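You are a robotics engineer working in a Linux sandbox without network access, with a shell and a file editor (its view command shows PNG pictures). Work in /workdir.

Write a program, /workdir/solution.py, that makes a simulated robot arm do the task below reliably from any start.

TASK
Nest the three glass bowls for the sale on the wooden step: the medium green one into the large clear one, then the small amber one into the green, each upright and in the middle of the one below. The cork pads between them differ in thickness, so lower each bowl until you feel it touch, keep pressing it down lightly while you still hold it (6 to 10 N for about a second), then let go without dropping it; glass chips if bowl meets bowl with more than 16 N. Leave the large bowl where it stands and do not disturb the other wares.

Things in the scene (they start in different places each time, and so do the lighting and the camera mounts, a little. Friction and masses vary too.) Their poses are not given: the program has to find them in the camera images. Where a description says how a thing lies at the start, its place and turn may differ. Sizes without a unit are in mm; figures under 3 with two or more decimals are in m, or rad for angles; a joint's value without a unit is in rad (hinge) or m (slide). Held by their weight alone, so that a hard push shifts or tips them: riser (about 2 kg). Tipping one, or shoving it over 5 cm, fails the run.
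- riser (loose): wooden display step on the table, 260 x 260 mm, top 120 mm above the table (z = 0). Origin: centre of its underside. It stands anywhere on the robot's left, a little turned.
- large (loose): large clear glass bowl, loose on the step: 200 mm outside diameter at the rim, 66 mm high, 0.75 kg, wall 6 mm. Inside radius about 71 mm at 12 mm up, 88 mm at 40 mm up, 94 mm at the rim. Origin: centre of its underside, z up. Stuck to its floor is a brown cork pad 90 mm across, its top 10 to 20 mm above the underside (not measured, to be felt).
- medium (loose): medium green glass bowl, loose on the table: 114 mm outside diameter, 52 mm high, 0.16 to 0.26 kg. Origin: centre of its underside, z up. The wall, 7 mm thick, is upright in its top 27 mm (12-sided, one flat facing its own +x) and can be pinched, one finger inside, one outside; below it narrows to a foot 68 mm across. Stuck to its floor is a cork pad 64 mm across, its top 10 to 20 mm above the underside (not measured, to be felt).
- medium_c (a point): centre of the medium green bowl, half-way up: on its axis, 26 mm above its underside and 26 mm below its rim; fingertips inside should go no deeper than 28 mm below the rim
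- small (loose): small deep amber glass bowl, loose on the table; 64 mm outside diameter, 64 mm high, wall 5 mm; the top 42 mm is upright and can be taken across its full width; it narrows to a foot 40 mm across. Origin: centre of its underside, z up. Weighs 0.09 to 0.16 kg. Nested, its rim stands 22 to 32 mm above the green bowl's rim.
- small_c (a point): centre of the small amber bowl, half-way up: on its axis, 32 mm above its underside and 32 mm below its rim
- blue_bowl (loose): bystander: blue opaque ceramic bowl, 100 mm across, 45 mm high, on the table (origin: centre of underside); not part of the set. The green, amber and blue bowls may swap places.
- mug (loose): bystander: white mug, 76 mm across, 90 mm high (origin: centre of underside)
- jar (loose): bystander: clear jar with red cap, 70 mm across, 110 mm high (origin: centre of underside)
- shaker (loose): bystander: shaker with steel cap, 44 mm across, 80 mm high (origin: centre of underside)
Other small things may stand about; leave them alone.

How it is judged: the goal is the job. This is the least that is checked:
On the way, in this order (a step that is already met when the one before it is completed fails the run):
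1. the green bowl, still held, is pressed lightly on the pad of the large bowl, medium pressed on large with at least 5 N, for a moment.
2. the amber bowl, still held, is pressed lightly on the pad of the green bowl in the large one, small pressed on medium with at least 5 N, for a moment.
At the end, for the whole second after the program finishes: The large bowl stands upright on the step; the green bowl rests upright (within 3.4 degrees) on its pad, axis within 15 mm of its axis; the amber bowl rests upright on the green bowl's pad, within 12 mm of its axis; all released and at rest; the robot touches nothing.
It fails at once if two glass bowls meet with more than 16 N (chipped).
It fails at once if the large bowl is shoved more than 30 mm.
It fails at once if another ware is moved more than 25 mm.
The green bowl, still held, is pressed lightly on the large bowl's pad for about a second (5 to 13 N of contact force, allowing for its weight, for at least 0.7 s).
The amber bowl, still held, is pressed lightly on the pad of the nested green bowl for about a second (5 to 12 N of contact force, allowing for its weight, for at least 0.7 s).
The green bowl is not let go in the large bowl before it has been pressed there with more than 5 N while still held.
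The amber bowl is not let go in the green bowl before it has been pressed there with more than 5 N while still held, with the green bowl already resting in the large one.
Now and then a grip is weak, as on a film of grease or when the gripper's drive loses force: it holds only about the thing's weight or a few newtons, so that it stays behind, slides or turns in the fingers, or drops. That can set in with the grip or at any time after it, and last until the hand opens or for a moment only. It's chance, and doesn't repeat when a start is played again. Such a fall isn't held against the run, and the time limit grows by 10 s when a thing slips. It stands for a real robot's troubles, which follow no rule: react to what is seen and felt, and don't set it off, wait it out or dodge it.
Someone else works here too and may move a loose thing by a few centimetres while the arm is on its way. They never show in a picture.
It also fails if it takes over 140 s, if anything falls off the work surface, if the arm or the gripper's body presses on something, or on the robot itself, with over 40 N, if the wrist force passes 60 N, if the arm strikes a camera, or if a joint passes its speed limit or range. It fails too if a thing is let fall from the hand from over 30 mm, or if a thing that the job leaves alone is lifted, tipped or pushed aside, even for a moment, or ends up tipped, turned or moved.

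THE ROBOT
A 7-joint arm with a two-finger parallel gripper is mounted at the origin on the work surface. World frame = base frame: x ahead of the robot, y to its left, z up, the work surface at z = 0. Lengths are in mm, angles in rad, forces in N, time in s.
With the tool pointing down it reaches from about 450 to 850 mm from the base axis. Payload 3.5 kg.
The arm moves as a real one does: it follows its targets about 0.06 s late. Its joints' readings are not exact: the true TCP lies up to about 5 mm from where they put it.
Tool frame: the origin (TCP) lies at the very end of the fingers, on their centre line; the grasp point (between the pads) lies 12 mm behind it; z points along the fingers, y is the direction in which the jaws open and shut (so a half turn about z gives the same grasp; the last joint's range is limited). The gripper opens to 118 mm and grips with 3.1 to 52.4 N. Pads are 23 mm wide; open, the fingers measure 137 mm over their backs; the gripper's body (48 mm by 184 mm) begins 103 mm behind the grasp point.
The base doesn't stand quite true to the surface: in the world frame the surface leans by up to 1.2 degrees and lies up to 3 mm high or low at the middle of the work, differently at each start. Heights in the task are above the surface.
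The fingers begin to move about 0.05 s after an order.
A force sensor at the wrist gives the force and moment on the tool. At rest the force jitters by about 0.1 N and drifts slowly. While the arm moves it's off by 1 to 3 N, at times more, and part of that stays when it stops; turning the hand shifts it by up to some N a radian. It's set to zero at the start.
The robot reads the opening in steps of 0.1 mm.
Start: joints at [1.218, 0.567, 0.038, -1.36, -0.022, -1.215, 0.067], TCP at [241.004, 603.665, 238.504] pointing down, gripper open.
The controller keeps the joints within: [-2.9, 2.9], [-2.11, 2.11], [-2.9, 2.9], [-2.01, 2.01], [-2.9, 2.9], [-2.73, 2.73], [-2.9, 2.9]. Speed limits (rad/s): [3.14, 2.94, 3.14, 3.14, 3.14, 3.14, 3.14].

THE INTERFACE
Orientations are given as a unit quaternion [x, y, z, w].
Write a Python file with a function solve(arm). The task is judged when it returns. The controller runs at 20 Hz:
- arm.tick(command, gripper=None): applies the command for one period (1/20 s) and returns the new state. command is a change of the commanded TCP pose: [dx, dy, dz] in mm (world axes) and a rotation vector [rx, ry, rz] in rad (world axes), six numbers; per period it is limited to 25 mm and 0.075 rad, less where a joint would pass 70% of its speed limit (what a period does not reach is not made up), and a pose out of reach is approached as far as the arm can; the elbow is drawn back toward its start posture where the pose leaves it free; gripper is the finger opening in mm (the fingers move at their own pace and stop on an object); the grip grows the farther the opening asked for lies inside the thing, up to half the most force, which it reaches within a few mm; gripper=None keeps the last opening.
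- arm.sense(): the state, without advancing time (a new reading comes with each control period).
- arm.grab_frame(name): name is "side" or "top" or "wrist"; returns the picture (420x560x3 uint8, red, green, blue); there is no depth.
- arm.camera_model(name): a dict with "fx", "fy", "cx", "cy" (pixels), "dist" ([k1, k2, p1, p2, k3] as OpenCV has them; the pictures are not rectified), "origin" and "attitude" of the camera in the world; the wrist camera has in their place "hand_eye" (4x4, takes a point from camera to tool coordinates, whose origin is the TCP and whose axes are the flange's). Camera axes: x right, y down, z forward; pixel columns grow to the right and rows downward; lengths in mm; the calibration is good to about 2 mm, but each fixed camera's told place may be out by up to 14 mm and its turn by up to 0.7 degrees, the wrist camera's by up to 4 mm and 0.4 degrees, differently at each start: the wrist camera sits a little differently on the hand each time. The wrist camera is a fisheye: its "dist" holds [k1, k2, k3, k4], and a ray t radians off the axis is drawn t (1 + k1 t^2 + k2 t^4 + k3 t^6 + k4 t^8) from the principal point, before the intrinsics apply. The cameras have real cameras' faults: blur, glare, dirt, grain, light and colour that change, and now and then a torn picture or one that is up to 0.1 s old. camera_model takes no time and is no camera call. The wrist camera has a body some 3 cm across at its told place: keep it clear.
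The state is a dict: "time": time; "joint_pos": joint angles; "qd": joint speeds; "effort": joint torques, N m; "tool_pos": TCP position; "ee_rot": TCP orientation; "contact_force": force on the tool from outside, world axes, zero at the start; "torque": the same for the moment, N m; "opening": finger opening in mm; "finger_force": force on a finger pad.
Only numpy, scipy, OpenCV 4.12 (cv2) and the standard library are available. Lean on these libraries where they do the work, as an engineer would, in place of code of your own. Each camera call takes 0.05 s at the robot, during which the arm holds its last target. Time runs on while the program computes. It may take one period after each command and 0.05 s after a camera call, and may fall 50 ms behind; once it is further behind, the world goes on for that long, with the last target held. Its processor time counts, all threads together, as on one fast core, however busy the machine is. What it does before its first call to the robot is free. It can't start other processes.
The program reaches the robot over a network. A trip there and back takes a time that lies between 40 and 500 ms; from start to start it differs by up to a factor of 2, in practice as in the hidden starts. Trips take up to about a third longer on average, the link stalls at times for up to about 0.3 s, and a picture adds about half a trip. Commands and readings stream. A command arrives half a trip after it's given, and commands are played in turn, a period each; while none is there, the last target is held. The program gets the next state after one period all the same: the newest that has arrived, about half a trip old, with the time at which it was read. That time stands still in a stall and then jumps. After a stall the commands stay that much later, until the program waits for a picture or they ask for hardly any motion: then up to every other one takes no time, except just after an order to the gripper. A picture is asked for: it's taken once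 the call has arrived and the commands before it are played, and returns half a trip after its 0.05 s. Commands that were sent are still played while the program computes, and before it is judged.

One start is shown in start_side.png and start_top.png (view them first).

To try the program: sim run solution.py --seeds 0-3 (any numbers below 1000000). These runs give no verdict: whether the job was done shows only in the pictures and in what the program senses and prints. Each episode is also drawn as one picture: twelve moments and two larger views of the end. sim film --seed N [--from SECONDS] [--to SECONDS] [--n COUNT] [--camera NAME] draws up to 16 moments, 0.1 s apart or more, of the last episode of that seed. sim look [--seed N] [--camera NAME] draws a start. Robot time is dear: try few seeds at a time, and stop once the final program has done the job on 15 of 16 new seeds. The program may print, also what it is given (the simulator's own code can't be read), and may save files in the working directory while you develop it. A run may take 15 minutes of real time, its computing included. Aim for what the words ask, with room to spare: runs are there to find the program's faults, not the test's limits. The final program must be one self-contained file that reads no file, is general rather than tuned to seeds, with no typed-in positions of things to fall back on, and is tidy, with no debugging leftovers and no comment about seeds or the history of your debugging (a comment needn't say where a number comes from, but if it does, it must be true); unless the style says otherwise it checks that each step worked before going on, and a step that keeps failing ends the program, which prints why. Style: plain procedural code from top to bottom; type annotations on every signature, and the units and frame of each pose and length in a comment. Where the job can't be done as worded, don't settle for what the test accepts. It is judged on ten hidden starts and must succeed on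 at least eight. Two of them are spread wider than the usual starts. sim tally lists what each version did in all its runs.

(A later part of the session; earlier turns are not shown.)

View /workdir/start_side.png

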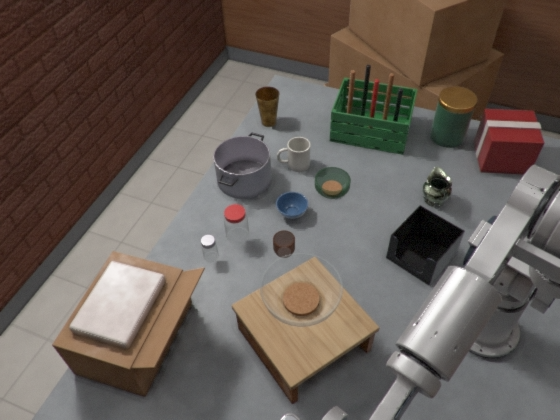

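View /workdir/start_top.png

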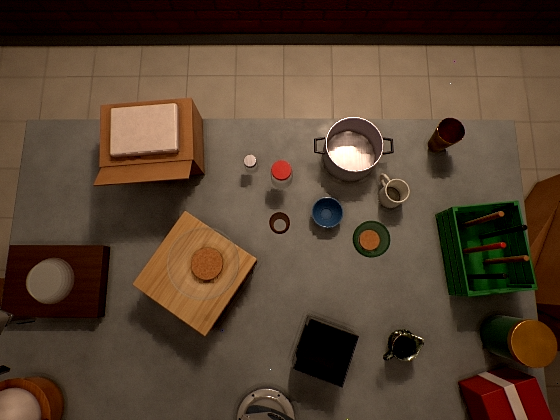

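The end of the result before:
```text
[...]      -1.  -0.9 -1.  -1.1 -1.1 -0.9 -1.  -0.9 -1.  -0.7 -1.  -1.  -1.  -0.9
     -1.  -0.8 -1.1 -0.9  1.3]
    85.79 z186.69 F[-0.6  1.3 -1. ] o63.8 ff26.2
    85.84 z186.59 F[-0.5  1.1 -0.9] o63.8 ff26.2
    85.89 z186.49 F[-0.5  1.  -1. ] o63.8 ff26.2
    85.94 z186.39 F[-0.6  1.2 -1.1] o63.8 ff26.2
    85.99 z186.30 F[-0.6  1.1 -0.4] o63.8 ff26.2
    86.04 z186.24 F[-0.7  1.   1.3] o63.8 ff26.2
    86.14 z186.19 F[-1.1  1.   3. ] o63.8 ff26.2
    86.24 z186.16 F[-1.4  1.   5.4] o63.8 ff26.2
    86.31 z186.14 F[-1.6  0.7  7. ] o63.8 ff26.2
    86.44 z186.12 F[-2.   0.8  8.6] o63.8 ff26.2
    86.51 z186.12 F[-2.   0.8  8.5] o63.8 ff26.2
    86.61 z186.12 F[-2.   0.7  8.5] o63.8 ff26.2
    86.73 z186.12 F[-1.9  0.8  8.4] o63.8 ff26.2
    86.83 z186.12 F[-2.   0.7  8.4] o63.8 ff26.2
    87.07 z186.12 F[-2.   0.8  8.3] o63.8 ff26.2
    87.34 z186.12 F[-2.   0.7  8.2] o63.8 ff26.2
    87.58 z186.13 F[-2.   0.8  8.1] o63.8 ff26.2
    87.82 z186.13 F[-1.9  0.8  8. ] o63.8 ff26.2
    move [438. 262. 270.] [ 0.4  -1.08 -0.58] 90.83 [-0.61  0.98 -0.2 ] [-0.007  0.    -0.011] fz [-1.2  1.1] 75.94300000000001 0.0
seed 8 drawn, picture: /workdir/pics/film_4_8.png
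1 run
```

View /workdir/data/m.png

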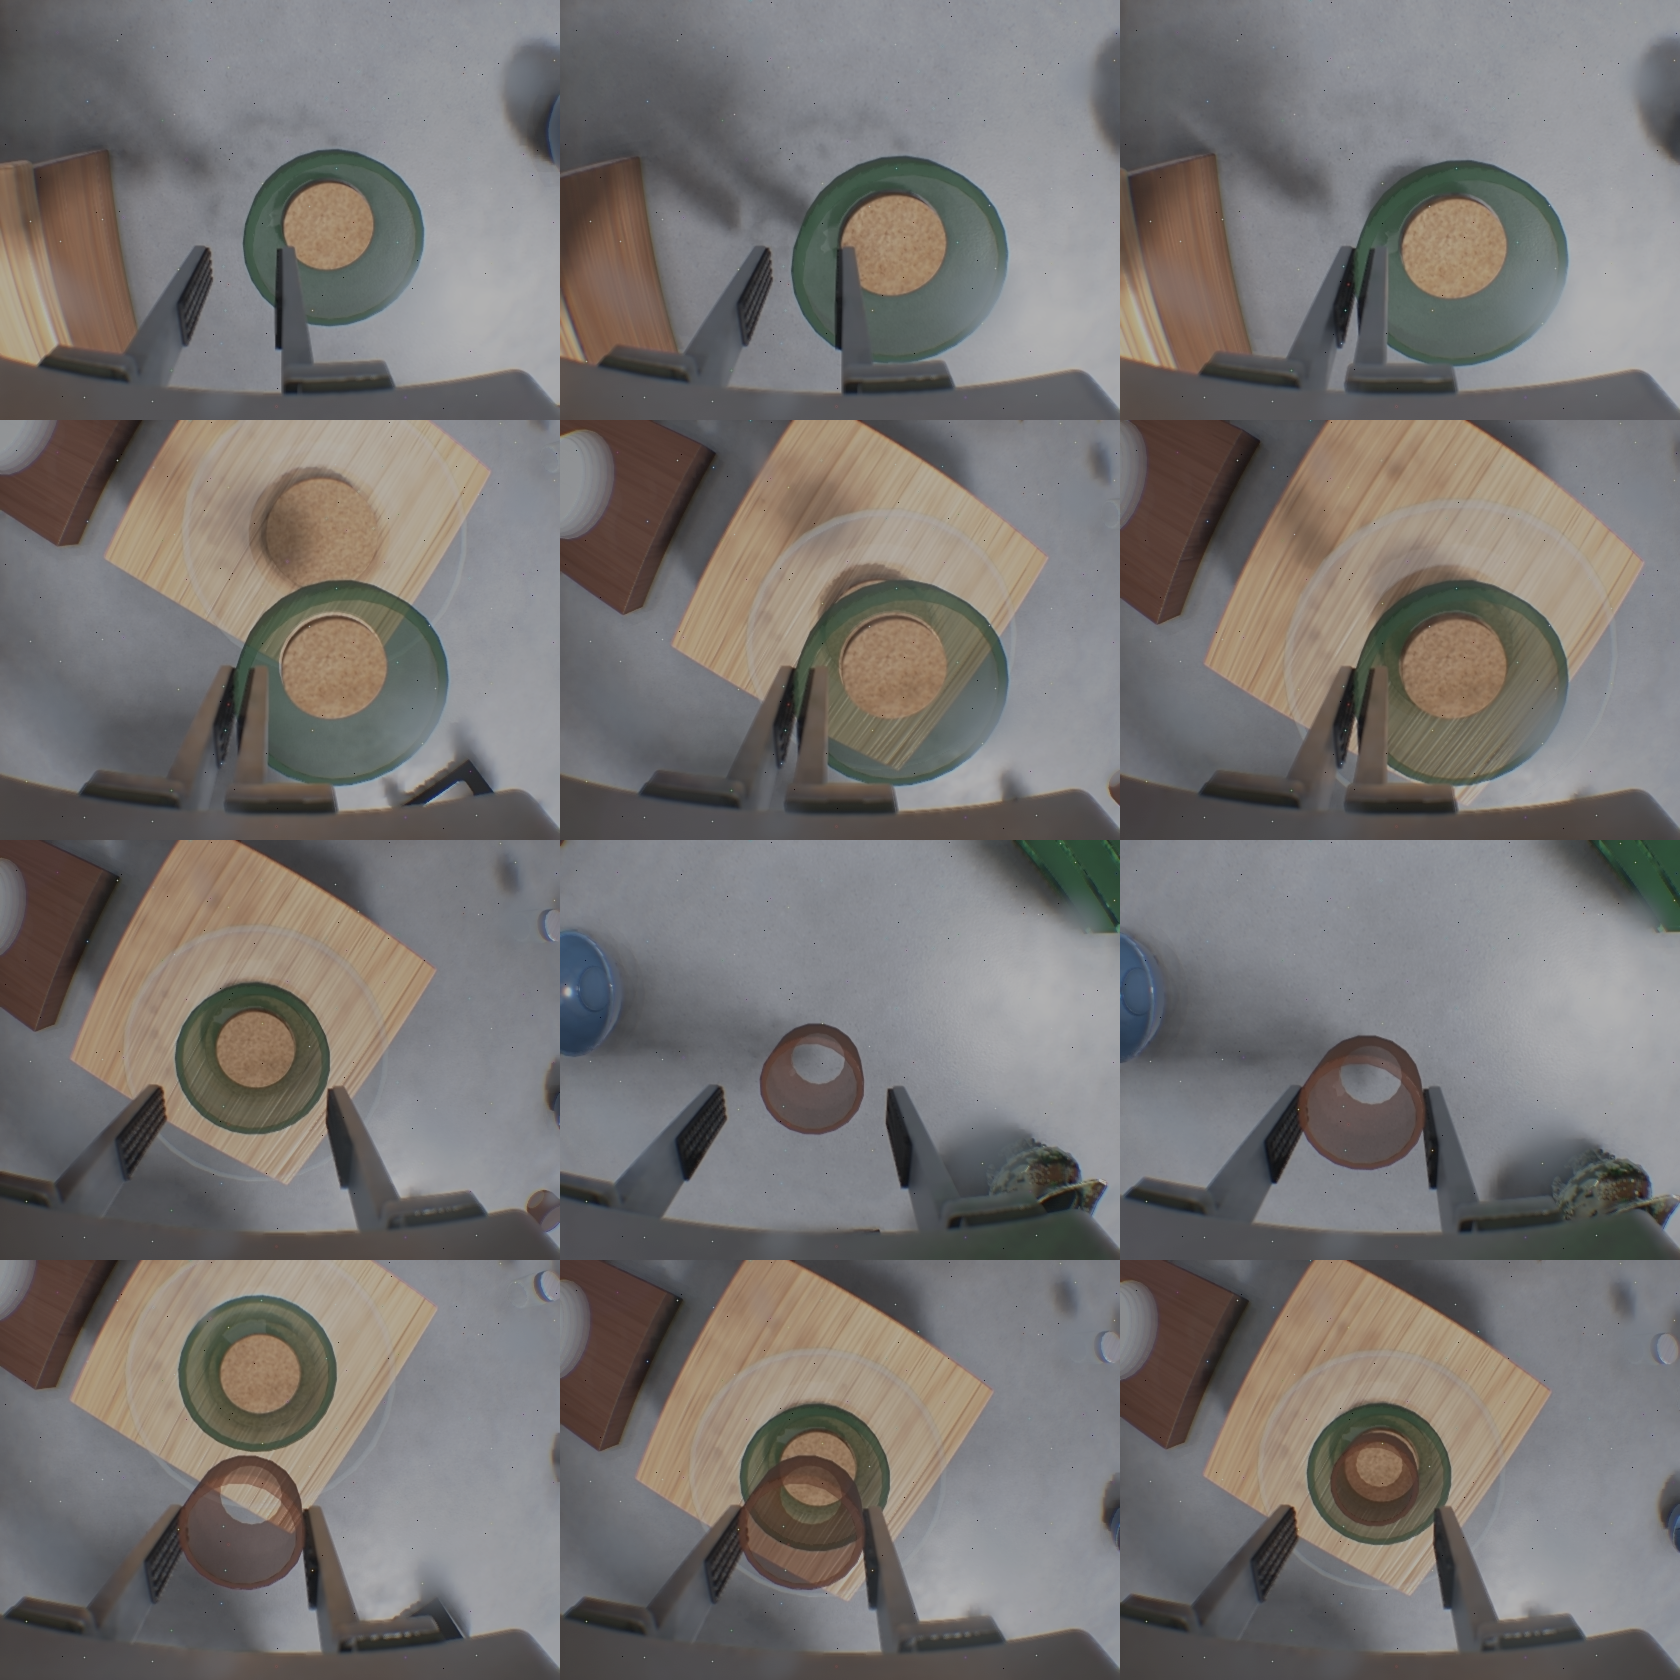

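```bash
cd /workdir; cat > solution.py <<'E'
"""Nest the green bowl in the large one and the amber bowl in the green one.

The top camera finds things roughly. The wrist camera measures each bowl, on the table and again in
the hand, and the cork pad it goes on. The last millimetres and the press are done by feel.

Lengths are in mm, angles in rad, forces in N and times in s. "World" is the robot's base frame,
"tool" the TCP frame. The hand always points down; its "turn" is the heading of the tool's x axis
(the camera's side) less the TCP's bearing from the base, which is close to the last joint's angle.
"""
from typing import Any, NamedTuple

import cv2
import numpy as np
from scipy.optimize import least_squares
from scipy.spatial.transform import Rotation


class Shape(NamedTuple):
    """A round thing as the wrist camera sees it."""
    rings: tuple[tuple[float, float], ...]  # (radius, depth below the top), mm; the top ring first
    tint: float                             # +1 if redder than what lies behind it, -1 if greener


class Bowl(NamedTuple):
    """A bowl that is to be nested, and the way it is held."""
    name: str
    shape: Shape
    height: float              # mm
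    weight: float              # N, middle of the stated range
    grip_offset: float         # mm, from the bowl's axis to the TCP along tool y
    open_width: float          # mm, finger opening on the way down to it
    shut_width: float          # mm, opening asked for to hold it
    release_width: float       # mm, opening that lets it go
    held_width: tuple[float, float]  # mm, range of the opening while it is held


class View(NamedTuple):
    """A picture and the pose it was taken from."""
    image: np.ndarray
    matrix: np.ndarray
    dist: np.ndarray
    rotation: np.ndarray       # camera axes in the world
    origin: np.ndarray         # mm, world
    state: dict | None         # the robot's state for a wrist picture, None for a fixed camera


class Pose(NamedTuple):
    """Where a round thing is."""
    top: np.ndarray            # mm, world: centre of its rim or top face
    axis: np.ndarray           # unit vector, world: its own upward direction


class TaskFailed(Exception):
    """A step kept failing; the message says which."""


GREEN = Bowl("green", Shape(((57, 0), (57, 27), (34, 52)), -1), 52, 2.1, 53.5, 32, 0, 22, (5, 14))
AMBER = Bowl("amber", Shape(((32, 0), (32, 42), (20, 64)), +1), 64, 1.2, 0, 88, 50, 76, (59, 69))
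LARGE_PAD = Shape(((45, 0),), +1)

UP = np.array([0.0, 0.0, 1.0])
PERIOD = 0.05          # s, one control period
LINK_DELAY = 0.65      # s, longest usual wait from a command to the reading that shows it
STEP_TOP = 120.0       # mm above the table
PAD_TOP = 15.0         # mm above a bowl's underside, middle of the stated range
TRAVEL_Z = 265.0       # mm, world: TCP height at which a held bowl clears the nest and the wares
GRIP_DEPTH = 20.0      # mm, fingertips below the rim
NEST_TURN = np.pi / 2  # rad, the hand's turn over the nest
PUSH = 7.4             # N, the hand's push on a seated bowl, on top of the bowl's own weight
STIFFNESS = 10.0       # N per mm commanded, of the arm pressing a bowl on cork
FEEL_SPEED = 1.2       # mm/s: what is under way when a touch is felt adds less than the press
ATTEMPTS = 5


# ---------------------------------------------------------------------------------------- motion

def heading(angle: float) -> np.ndarray:
    """Level unit vector (world) at an angle (rad) from the x axis."""
    return np.array([np.cos(angle), np.sin(angle), 0.0])


def bearing(point: np.ndarray) -> float:
    """Direction (rad) of a point (mm, world) from the base."""
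    return float(np.arctan2(point[1], point[0]))


def at_height(point: np.ndarray, z: float) -> np.ndarray:
    """The point (mm, world) straight above or below another, at height z (mm)."""
    return np.array([point[0], point[1], z])


def wrap(angle: float) -> float:
    """The same angle (rad) between -pi and pi."""
    return (angle + np.pi) % (2 * np.pi) - np.pi


def hand_rotation(state: dict) -> Rotation:
    """The tool's axes in the world."""
    return Rotation.from_quat(state["ee_rot"])


def hand_yaw(state: dict) -> float:
    """Heading (rad, world) of the tool's x axis."""
    return bearing(hand_rotation(state).apply([1, 0, 0]))


def wait(arm: Any, seconds: float, gripper: float | None = None) -> dict:
    """Hold still until the readings have advanced by the given time (s); gripper in mm."""
    state = arm.tick(np.zeros(6), gripper)
    end = state["time"] + seconds - PERIOD
    while state["time"] < end:
        state = arm.tick(np.zeros(6))
    return state


def in_fingers(state: dict, bowl: Bowl) -> bool:
    """Whether the fingers are shut on something as wide as the bowl."""
    return bowl.held_width[0] < state["opening"] < bowl.held_width[1]


def gripped(state: dict, bowl: Bowl) -> bool:
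    """Whether the bowl is between the fingers with a firm squeeze."""
    return in_fingers(state, bowl) and state["finger_force"] > 12.0


def move(arm: Any, points: list[np.ndarray], yaw: float | None = None, speed: float = 400.0,
         gripper: float | None = None, held: Bowl | None = None) -> bool:
    """Take the TCP from rest through the points (mm, world) and wait for it to arrive.

    The legs curve round the base, which keeps them within reach. The hand ends at the yaw (rad,
    world; None keeps it), turning on the longest level leg. speed (mm/s) is the peak speed.
    Stops early and returns False if the hand meets something or loses its grip on a held bowl.
    """
    state = arm.sense()
    position, rotation, force = state["tool_pos"], hand_rotation(state), state["contact_force"]
    stops = np.array([position, *points])
    lengths = np.linalg.norm(np.diff(stops, axis=0), axis=1)
    turning_leg = np.argmax(np.linalg.norm(np.diff(stops[:, :2], axis=0), axis=1))
    first_turn = wrap(hand_yaw(state) - bearing(position))
    last_turn = wrap((hand_yaw(state) if yaw is None else yaw) - bearing(stops[-1]))
    # Each stop as radius (mm), bearing (rad), height (mm) and the hand's turn (rad).
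    polar = np.array([[np.hypot(*p[:2]), bearing(p), p[2], last_turn if i > turning_leg else first_turn]
                      for i, p in enumerate(stops)])
    for start, end, length in zip(polar, polar[1:], lengths):
        swing = abs(end[1] - start[1]) + abs(end[3] - start[3])
        duration = max(1.5 * length / speed, np.sqrt(length / 150.0), 1.5 * swing / 1.3, 0.2)
        for share in np.linspace(0, 1, int(duration / PERIOD) + 2)[1:]:
            radius, angle, z, turn = start + (end - start) * share ** 2 * (3 - 2 * share)
            next_position = radius * heading(angle) + z * UP
            next_rotation = Rotation.from_euler("xz", [np.pi, angle + turn])
            twist = (next_rotation * rotation.inv()).as_rotvec()
            state = arm.tick(np.r_[next_position - position, twist], gripper)
            position, rotation, gripper = next_position, next_rotation, None
            pushed = np.dot(state["contact_force"] - force, stops[-1] - stops[0]) < -10.0 * lengths.sum()
            if pushed or (held is not None and not gripped(state, held)):
                wait(arm, LINK_DELAY)
                return False
    wait(arm, LINK_DELAY)
    return True


def travel(arm: Any, point: np.ndarray, yaw: float, gripper: float | None = None,
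           held: Bowl | None = None) -> bool:
    """Go to a point (mm, world) and a yaw (rad, world), passing above everything on the table."""
    here = arm.sense()["tool_pos"]
    points = [at_height(here, TRAVEL_Z)] if here[2] < TRAVEL_Z - 10 else []
    if point[2] < TRAVEL_Z:
        points.append(at_height(point, TRAVEL_Z))
    if gripper is not None and points and here[2] < TRAVEL_Z - 10:
        move(arm, [points.pop(0)])
    return move(arm, [*points, point], yaw, 400.0 if held is None else 300.0, gripper, held)


# -------------------------------------------------------------------------------------- pictures

def take_view(arm: Any, camera: str) -> View:
    """Take a picture with the arm at rest."""
    image, model = arm.grab_frame(camera), arm.camera_model(camera)
    matrix = np.array([[model["fx"], 0, model["cx"]], [0, model["fy"], model["cy"]], [0, 0, 1]])
    dist = np.array(model["dist"], float)
    if camera != "wrist":
        rotation = Rotation.from_quat(model["attitude"]).as_matrix()
        return View(image, matrix, dist, rotation, np.array(model["origin"]), None)
    state = arm.sense()
    hand, hand_eye = hand_rotation(state).as_matrix(), np.array(model["hand_eye"])
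    return View(cv2.medianBlur(image, 3), matrix, dist, hand @ hand_eye[:3, :3],
                state["tool_pos"] + hand @ hand_eye[:3, 3], state)


def plan_picture(view: View, centre: np.ndarray, reach: float, pitch: float) -> np.ndarray:
    """Log colours on the level plane through centre (mm, world), out to reach (mm) from it.

    Columns run along world x and rows along world y, pitch (mm) apart.
    """
    half = int(reach / pitch)
    corner = centre - [half * pitch, half * pitch, 0] - view.origin
    pixel_to_ray = view.rotation.T @ np.column_stack([[pitch, 0, 0], [0, pitch, 0], corner])
    lens = cv2 if view.state is None else cv2.fisheye
    maps = lens.initUndistortRectifyMap(view.matrix, view.dist, np.linalg.inv(pixel_to_ray), np.eye(3),
                                        (2 * half + 1, 2 * half + 1), cv2.CV_32FC1)
    colours = np.log(view.image.astype(np.float32) + 20)
    return cv2.remap(colours, *maps, cv2.INTER_LINEAR, borderMode=cv2.BORDER_REPLICATE)


def plan_grid(reach: float, pitch: float) -> tuple[np.ndarray, np.ndarray]:
    """World x and y (mm, from the centre) of every pixel of a plan picture."""
    steps = np.arange(-int(reach / pitch), int(reach / pitch) + 1) * pitch
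    return tuple(np.meshgrid(steps, steps))


def redness(plan: np.ndarray) -> np.ndarray:
    """Red against green, which shadows hardly change."""
    return plan[..., 0] - plan[..., 1]


def stain(plan: np.ndarray, shape: Shape) -> np.ndarray:
    """High where the shape's tint darkens the picture."""
    return shape.tint * redness(plan) - 0.3 * plan.mean(axis=2)


def ring_means(channel: np.ndarray, inner: float, outer: float, pitch: float) -> np.ndarray:
    """For each pixel, the channel's means in the eight sectors of a ring (radii in mm) round it."""
    x, y = plan_grid(outer, pitch)
    ring = (np.hypot(x, y) >= inner) & (np.hypot(x, y) <= outer)
    sector = np.floor(np.arctan2(y, x) / (np.pi / 4)) % 8
    kernels = [(ring & (sector == i)).astype(np.float32) for i in range(8)]
    return np.array([cv2.filter2D(channel, -1, kernel / kernel.sum()) for kernel in kernels])


def all_round(sectors: np.ndarray) -> np.ndarray:
    """The contrast that all sectors but one reach."""
    return np.sort(sectors, axis=0)[1]


def peaks(score: np.ndarray, centre: np.ndarray, pitch: float, count: int) -> list[np.ndarray]:
    """The best separate points (mm, world) of a score on a plan picture round centre (mm, world)."""
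    rows, columns = np.nonzero(score == cv2.dilate(score, np.ones((15, 15), np.uint8)))
    best = np.argsort(-score[rows, columns])[:count]
    half = score.shape[0] // 2
    return [centre + pitch * np.array([columns[i] - half, rows[i] - half, 0]) for i in best]


# ---------------------------------------------------------------------------- top camera: roughly

def spot_step(view: View) -> np.ndarray:
    """Centre (mm, world) of the wooden step's top: the best wood-coloured square on the left."""
    centre, pitch = np.array([550.0, 300.0, STEP_TOP]), 6.0
    colours = np.exp(plan_picture(view, centre, 500, pitch))
    wood = colours[..., 0] - colours[..., 2]
    wood -= np.median(wood)
    wood = np.clip(wood / (0.6 * np.percentile(wood, 95)), 0, 1)
    x, y = plan_grid(180, pitch)
    scores = []
    for angle in np.radians(np.arange(0, 90, 5)):
        out = np.maximum(abs(x * np.cos(angle) + y * np.sin(angle)), abs(y * np.cos(angle) - x * np.sin(angle)))
        square, border = out < 128, (out > 134) & (out < 160)
        scores.append(cv2.filter2D(wood, -1, square / square.sum() - 0.5 * border / border.sum()))
    return peaks(np.max(scores, axis=0), centre, pitch, 1)[0]


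def spot_bowl(view: View, bowl: Bowl) -> list[np.ndarray]:
    """The likeliest places (mm, world; rim centres) of a bowl on the table, within reach."""
    centre, reach, pitch = np.array([500.0, -100.0, 0.65 * bowl.height]), 600.0, 3.0
    plan = plan_picture(view, centre, reach, pitch)
    red, light = redness(plan), plan.mean(axis=2)
    if bowl is GREEN:  # a green ring round a cork centre
        wall = ring_means(red, 39, 53, pitch)
        score = np.minimum(all_round(ring_means(red, 61, 72, pitch) - wall),
                           all_round(cv2.blur(red, (13, 13)) - wall) / 2)
    else:              # a dark, reddish ring with the table showing through its floor
        wall_red, wall_light = ring_means(red, 21, 31, pitch), ring_means(light, 21, 31, pitch)
        score = np.min([all_round(wall_red - ring_means(red, 37, 46, pitch)),
                        all_round(ring_means(light, 37, 46, pitch) - wall_light) / 2,
                        cv2.blur(light, (7, 7)) - wall_light.mean(axis=0),
                        2 * (wall_red.mean(axis=0) - cv2.blur(red, (7, 7))) + 0.03], axis=0)
    x, y = plan_grid(reach, pitch)
    radius = np.hypot(x + centre[0], y + centre[1])
    score[(radius < 330) | (radius > 900)] -= 10
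    return [at_height(point, bowl.height) for point in peaks(score, centre, pitch, 2)]


def grip_point(bowl: Bowl, rim: np.ndarray, yaw: float) -> np.ndarray:
    """TCP (mm, world) for gripping a bowl with its rim centre at rim (mm, world), at a yaw (rad)."""
    return rim + bowl.grip_offset * heading(yaw - np.pi / 2) - GRIP_DEPTH * UP


def choose_yaw(view: View, bowl: Bowl, rim: np.ndarray, nest: np.ndarray) -> float:
    """The yaw (rad, world) at which the hand has most room round a bowl.

    rim is the bowl's rim centre and nest a point on the large bowl's axis (mm, world).
    """
    apart = np.linalg.norm((rim - nest)[:2])
    yaws = bearing(rim) + np.linspace(-2.2, 2.3, 46)
    if apart < 100:  # it lies in the large bowl: keep the fingers away from that bowl's wall
        return min(yaws, key=lambda yaw: np.linalg.norm((grip_point(bowl, rim, yaw) - nest)[:2]) + 3 * abs(
            yaw - bearing(rim) - NEST_TURN) + abs(np.dot(rim - nest, heading(yaw - np.pi / 2))))
    reach, pitch = 240.0, 4.0
    plan = cv2.GaussianBlur(plan_picture(view, rim, reach, pitch), (0, 0), 0.8)
    plan -= np.median(plan, axis=(0, 1))
    light = plan.mean(axis=2)
    colour = np.linalg.norm(plan - light[..., None], axis=2)
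    edges = np.hypot(*np.gradient(light))
    clutter = np.clip(np.maximum.reduce([colour / 0.12, edges / 0.08, light / 0.6]) - 0.3, 0, 1)
    x, y = plan_grid(reach, pitch)
    clutter[np.hypot(x, y) < bowl.shape.rings[0][0] + 12] = 0
    costs = []
    for yaw in yaws:
        tcp = grip_point(bowl, rim, yaw)
        dx, dy = x + rim[0] - tcp[0], y + rim[1] - tcp[1]
        along, across = dx * np.cos(yaw) + dy * np.sin(yaw), dx * np.sin(yaw) - dy * np.cos(yaw)
        finger_gap = np.hypot(np.maximum(abs(along) - 12, 0), np.maximum(abs(across) - bowl.open_width / 2 - 12, 0))
        near_fingers = np.exp(-(finger_gap / 35) ** 2)
        under_hand = ((abs(along) < 45) & (abs(across) < 115)) | (np.hypot(along - 80, across) < 40)
        jaw = heading(yaw - np.pi / 2)
        to_nest = at_height(nest - tcp, 0)
        body_gap = np.linalg.norm(to_nest - np.clip(to_nest @ jaw, -92, 92) * jaw) - 124
        radius = np.hypot(*tcp[:2])
        costs.append(4 * np.average(clutter, weights=near_fingers) + 0.5 * clutter[under_hand].mean()
                     + max(45 - body_gap, 0) / 20 + max(480 - radius, radius - 780, 0) / 80
                     + 0.03 * abs(yaw - bearing(rim) - NEST_TURN))
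    return yaws[np.argmin(costs)]


# -------------------------------------------------------------------------- wrist camera: exactly

def behind_hand(view: View, points: np.ndarray) -> np.ndarray:
    """Which points (mm, world) are in line with a finger or the gripper's body in a wrist view."""
    to_tool = hand_rotation(view.state).inv()
    camera = to_tool.apply(view.origin - view.state["tool_pos"])
    rays = to_tool.apply(points - view.origin)
    levels = np.linspace(-125, 3, 33)[:, None]  # mm, tool z
    x, y = (abs(camera[i] + rays[:, i] / rays[:, 2] * (levels - camera[2])) for i in (0, 1))
    y -= view.state["opening"] / 2
    fingers = (x < 15) & (y > -3) & (y < 13 - 0.08 * levels)
    body = (x < 28) & (levels < -105)
    return (fingers | body).any(axis=0)


def outline(view: View, shape: Shape, pose: np.ndarray, z: float, normals: np.ndarray) -> np.ndarray:
    """The outermost point along each level normal of a shape's image on the plane at height z.

    pose is the top centre (mm, world) and the lean about world x and y (rad); points are world xy, mm.
    """
    circles = [np.column_stack([radius * normals, np.full(len(normals), -depth)]) for radius, depth in shape.rings]
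    rays = Rotation.from_rotvec([*pose[3:], 0]).apply(np.vstack(circles)) + pose[:3] - view.origin
    flat = view.origin[:2] + rays[:, :2] * (z - view.origin[2]) / rays[:, 2:]
    return flat[np.argmax(flat @ normals.T, axis=0)]


def fit_shape(view: View, shape: Shape, guess: np.ndarray, level: bool = False) -> tuple[Pose, float]:
    """Fit a shape's outline to the edges near a guess (mm, world) at its top centre.

    Returns the pose and the share of the visible outline that lies on an edge. With level set,
    the shape stays upright at the guess's height.
    """
    reach, pitch = shape.rings[0][0] + 45, 0.5
    angles = np.linspace(0, 2 * np.pi, 90, endpoint=False)
    normals = np.column_stack([np.cos(angles), np.sin(angles)])
    picture = cv2.GaussianBlur(stain(plan_picture(view, guess, reach, pitch), shape), (0, 0), 1.2)
    pose = np.r_[guess, 0, 0]
    stiffness = np.array([0, 0, 5, 500, 500] if level else [0, 0, 0.02, 6, 6])
    for span in (9.0, 5.0, 2.5):  # mm searched on each side of the outline
        points = outline(view, shape, pose, guess[2], normals)
        offsets = np.arange(-span, span + 0.1, 0.25)
        pixels = (points[:, None] + offsets[:, None] * normals[:, None] - guess[:2]) / pitch + picture.shape[0] // 2
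        falls = -np.gradient(cv2.remap(picture, pixels.astype(np.float32), None, cv2.INTER_LINEAR), 0.25, axis=1)
        falls = cv2.GaussianBlur(falls, (5, 1), 0)
        edges = (points * normals).sum(axis=1) + offsets[falls.argmax(axis=1)]
        visible = ~behind_hand(view, np.column_stack([points, np.full(len(points), guess[2])]))
        used = visible & (falls.max(axis=1) > 0.012)
        if used.sum() < 20:
            return Pose(guess, UP), 0.0

        def misfit(change: np.ndarray) -> np.ndarray:
            """Distances (mm) from outline to edges, and a weak pull back to the guess."""
            trial = outline(view, shape, np.r_[guess, 0, 0] + change, guess[2], normals)
            return np.r_[((trial * normals).sum(axis=1) - edges)[used], np.sqrt(stiffness) * change]

        fit = least_squares(misfit, pose - np.r_[guess, 0, 0], loss="soft_l1" if span > 6 else "cauchy",
                            f_scale=span / 6, x_scale=[1, 1, 3, 0.05, 0.05], max_nfev=12, ftol=1e-3)
        pose = np.r_[guess, 0, 0] + fit.x
    agreement = (abs(fit.fun[:-5]) < 0.9).sum() / visible.sum()
    return Pose(pose[:3], Rotation.from_rotvec([*pose[3:], 0]).apply(UP)), agreement


def search_shape(view: View, shape: Shape, around: np.ndarray, reach: float, level: bool = False) -> Pose | None:
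    """Find a shape within reach (mm) of around (mm, world) and at about that height."""
    radius, pitch = shape.rings[0][0], 2.0
    channel = stain(plan_picture(view, around, reach + radius + 15, pitch), shape)
    contrast = ring_means(channel, radius - 10, radius - 2, pitch) - ring_means(channel, radius + 4, radius + 12, pitch)
    score = np.sort(contrast, axis=0)[1:5].mean(axis=0)
    score[np.hypot(*plan_grid(reach + radius + 15, pitch)) > reach] -= 10
    for guess in peaks(score, around, pitch, 3):
        pose, agreement = fit_shape(view, shape, guess, level)
        if agreement > (0.45 if level else 0.6) and abs(pose.top[2] - around[2]) < 18:
            return pose
    return None


def look_for(arm: Any, shape: Shape, around: np.ndarray, reach: float, level: bool = False) -> Pose | None:
    """search_shape in a new wrist picture, and in a second if the first one fails."""
    for _ in range(2):
        pose = search_shape(take_view(arm, "wrist"), shape, around, reach, level)
        if pose is not None:
            return pose
    return None


def lean(pose: Pose) -> float:
    """Angle (rad) between a thing's axis and the vertical."""
    return float(np.arccos(min(pose.axis[2], 1.0)))


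def cork_height(first: View, second: View, centre: np.ndarray, radius: float) -> float | None:
    """Height (mm, world) of a pad's top, from the parallax of its grain between two wrist views.

    centre (mm, world) is the pad's top centre in the first view; radius is in mm.
    """
    pitch, margin = 0.5, 12.0
    grains = []
    for view, reach in ((first, 0.62 * radius), (second, 0.62 * radius + margin)):
        light = plan_picture(view, centre, reach, pitch).mean(axis=2)
        grains.append(cv2.GaussianBlur(light, (0, 0), 1.2) - cv2.GaussianBlur(light, (0, 0), 5))
    match = cv2.matchTemplate(grains[1], grains[0], cv2.TM_CCOEFF_NORMED)
    match = cv2.resize(match, None, fx=5, fy=5, interpolation=cv2.INTER_CUBIC)
    _, likeness, _, place = cv2.minMaxLoc(match)
    shift = np.r_[(np.array(place) - match.shape[0] // 2) * pitch / 5, 0]
    rays = np.column_stack([centre - first.origin, second.origin - centre - shift])
    shares = np.linalg.lstsq(rays, second.origin - first.origin, rcond=None)[0]
    miss = np.linalg.norm(rays @ shares - second.origin + first.origin)
    if likeness < 0.35 or miss > 2.0:
        return None
    return float(first.origin[2] + shares[0] * rays[2, 0])
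E
cat > t2.py <<'E'
import pickle,time,numpy as np,cv2
from solution import *
def V(d): return View(cv2.medianBlur(d['img'],3) if d['fish'] else d['img'],d['K'],d['dist'],d['R'],d['o'],d.get('s'))
def show(n,v,sh,c,reach,level=False):
    t=time.time(); p=search_shape(v,sh,np.array(c,float),reach,level); t=time.time()-t
    if p is None: print(n,None); return
    q,a=fit_shape(v,sh,p.top,level)
    print(n,p.top.round(1),np.degrees(p.axis[:2]).round(1),'|',q.top.round(1),np.degrees(q.axis[:2]).round(1),round(a,2),'tool',hand_rotation(v.state).inv().apply(p.top-v.state['tool_pos']).round(1),round(t,2)); return p
for k in (0,1):
    D=pickle.load(open(f'data/q{k}.pkl','rb'))
    for n in ('riser280','riser230'): p=show(n,V(D[n]),LARGE_PAD,(*D['P']['riser'],135),90,True)
    for n in ('green240','green130','green90','green140'): show(n,V(D[n]),GREEN.shape,(*D['P']['green'],52),70)
    for n in ('amber140','amber95'): show(n,V(D[n]),AMBER.shape,(*D['P']['amber'],64),70)
D=pickle.load(open('data/r0.pkl','rb'))
t=time.time(); print(spot_step(V(D['top'])),spot_bowl(V(D['top']),GREEN),spot_bowl(V(D['top']),AMBER),time.time()-t)
p=show('pad',V(D['pad']),LARGE_PAD,(460,276,135),90,True); show('g5',V(D['g5']),LARGE_PAD,p.top,50,True)
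print('h',cork_height(V(D['pad']),V(D['g5']),p.top,45))
for n in 'g1 g2 g3'.split(): show(n,V(D[n]),GREEN.shape,(508,-22,52),70)
for n in 'g4 g5 g6 g7'.split(): s=D[n]['s']; show(n,V(D[n]),GREEN.shape,s['tool_pos']+hand_rotation(s).apply([0,53,-20]),25)
for n in 'g8 a5 a6 a7 a8'.split(): p=show(n,V(D[n]),GREEN.shape,(437,260,187),50)
print('h',cork_height(V(D['g8']),V(D['a5']),p.top-37*UP,32))
for n in 'a1 a2'.split(): show(n,V(D[n]),AMBER.shape,(415,-340,64),70)
for n in 'a4 a5 a6 a7'.split(): s=D[n]['s']; show(n,V(D[n]),AMBER.shape,s['tool_pos']+20*UP,25)
show('a8',V(D['a8']),AMBER.shape,(437,260,207),40)
E
python3 t2.py
```

```text
riser280 None
riser230 [525.6 193.1 151.8] [-4.7 -0.2] | [525.8 193.2 151.8] [-1.  2.] 0.54 tool [ 56.  -24.3  78.2] 0.03
green240 [ 619.8 -134.7   46.7] [ 0.4 -0.8] | [ 619.8 -134.6   46.8] [ 0.5 -0.4] 1.0 tool [ 13.1   2.2 193.3] 0.03
green130 [ 637.6 -144.    47.5] [ 0.3 -0.7] | [ 637.6 -144.    47.4] [ 0.7 -1. ] 1.0 tool [32.2  7.9 81.8] 0.03
green90 [ 638.2 -143.2   49. ] [ 0.6 -0.9] | [ 638.2 -143.1   49. ] [ 0.5 -0.8] 1.0 tool [33.   6.5 41.2] 0.03
green140 [ 637.3 -143.4   47.2] [ 0.7 -1. ] | [ 637.3 -143.4   47.4] [ 0.3 -1. ] 1.0 tool [31.   7.2 93.7] 0.03
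amber140 [ 354.1 -278.    56.7] [  2.8 -13.5] | [ 352.9 -276.    54. ] [ 0.7 -1.3] 1.0 tool [23.2  6.6 82.8] 0.03
amber95 [ 353.5 -275.6   54.6] [ 0.6 -1.2] | [ 353.6 -275.7   54.8] [ 0.6 -1.3] 1.0 tool [21.   5.1 40.4] 0.03
riser280 None
riser230 None
green240 [ 417.9 -296.5   53.3] [0.9 0.6] | [ 417.9 -296.5   53.3] [0.8 0.7] 1.0 tool [ 22.6  10.5 186.7] 0.04
green130 [ 399.  -307.    53.9] [1.2 0.2] | [ 398.9 -307.1   53.9] [1.1 0.1] 1.0 tool [13.3 29.7 75.9] 0.04
green90 [ 399.4 -307.    54.8] [1.5 0.2] | [ 399.3 -307.1   54.9] [1.3 0.2] 1.0 tool [12.9 29.6 34.4] 0.04
green140 [ 399.1 -307.2   54.3] [1.2 0.2] | [ 399.1 -307.2   54.4] [1.1 0.2] 1.0 tool [12.4 30.1 87.2] 0.03
amber140 [ 632.5 -231.2   63.9] [  6.  -10.8] | [ 630.8 -229.5   60.9] [1.6 0.3] 1.0 tool [22.1  8.4 75.4] 0.03
amber95 [ 630.2 -229.1   61.1] [1.4 0.3] | [ 630.2 -229.1   61. ] [1.3 0.3] 1.0 tool [19.8  7.1 32.3] 0.03
[460. 276. 120.] [array([509., -22.,  52.]), array([ 563., -631.,   52.])] [array([ 416., -340.,   64.]), array([ 401., -658.,   64.])] 0.2761397361755371
pad None
Traceback (most recent call last):
  File "/workdir/t2.py", line 16, in <module>
    p=show('pad',V(D['pad']),LARGE_PAD,(460,276,135),90,True); show('g5',V(D['g5']),LARGE_PAD,p.top,50,True)
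                                                                                              ^^^^^
AttributeError: 'NoneType' object has no attribute 'top'
```

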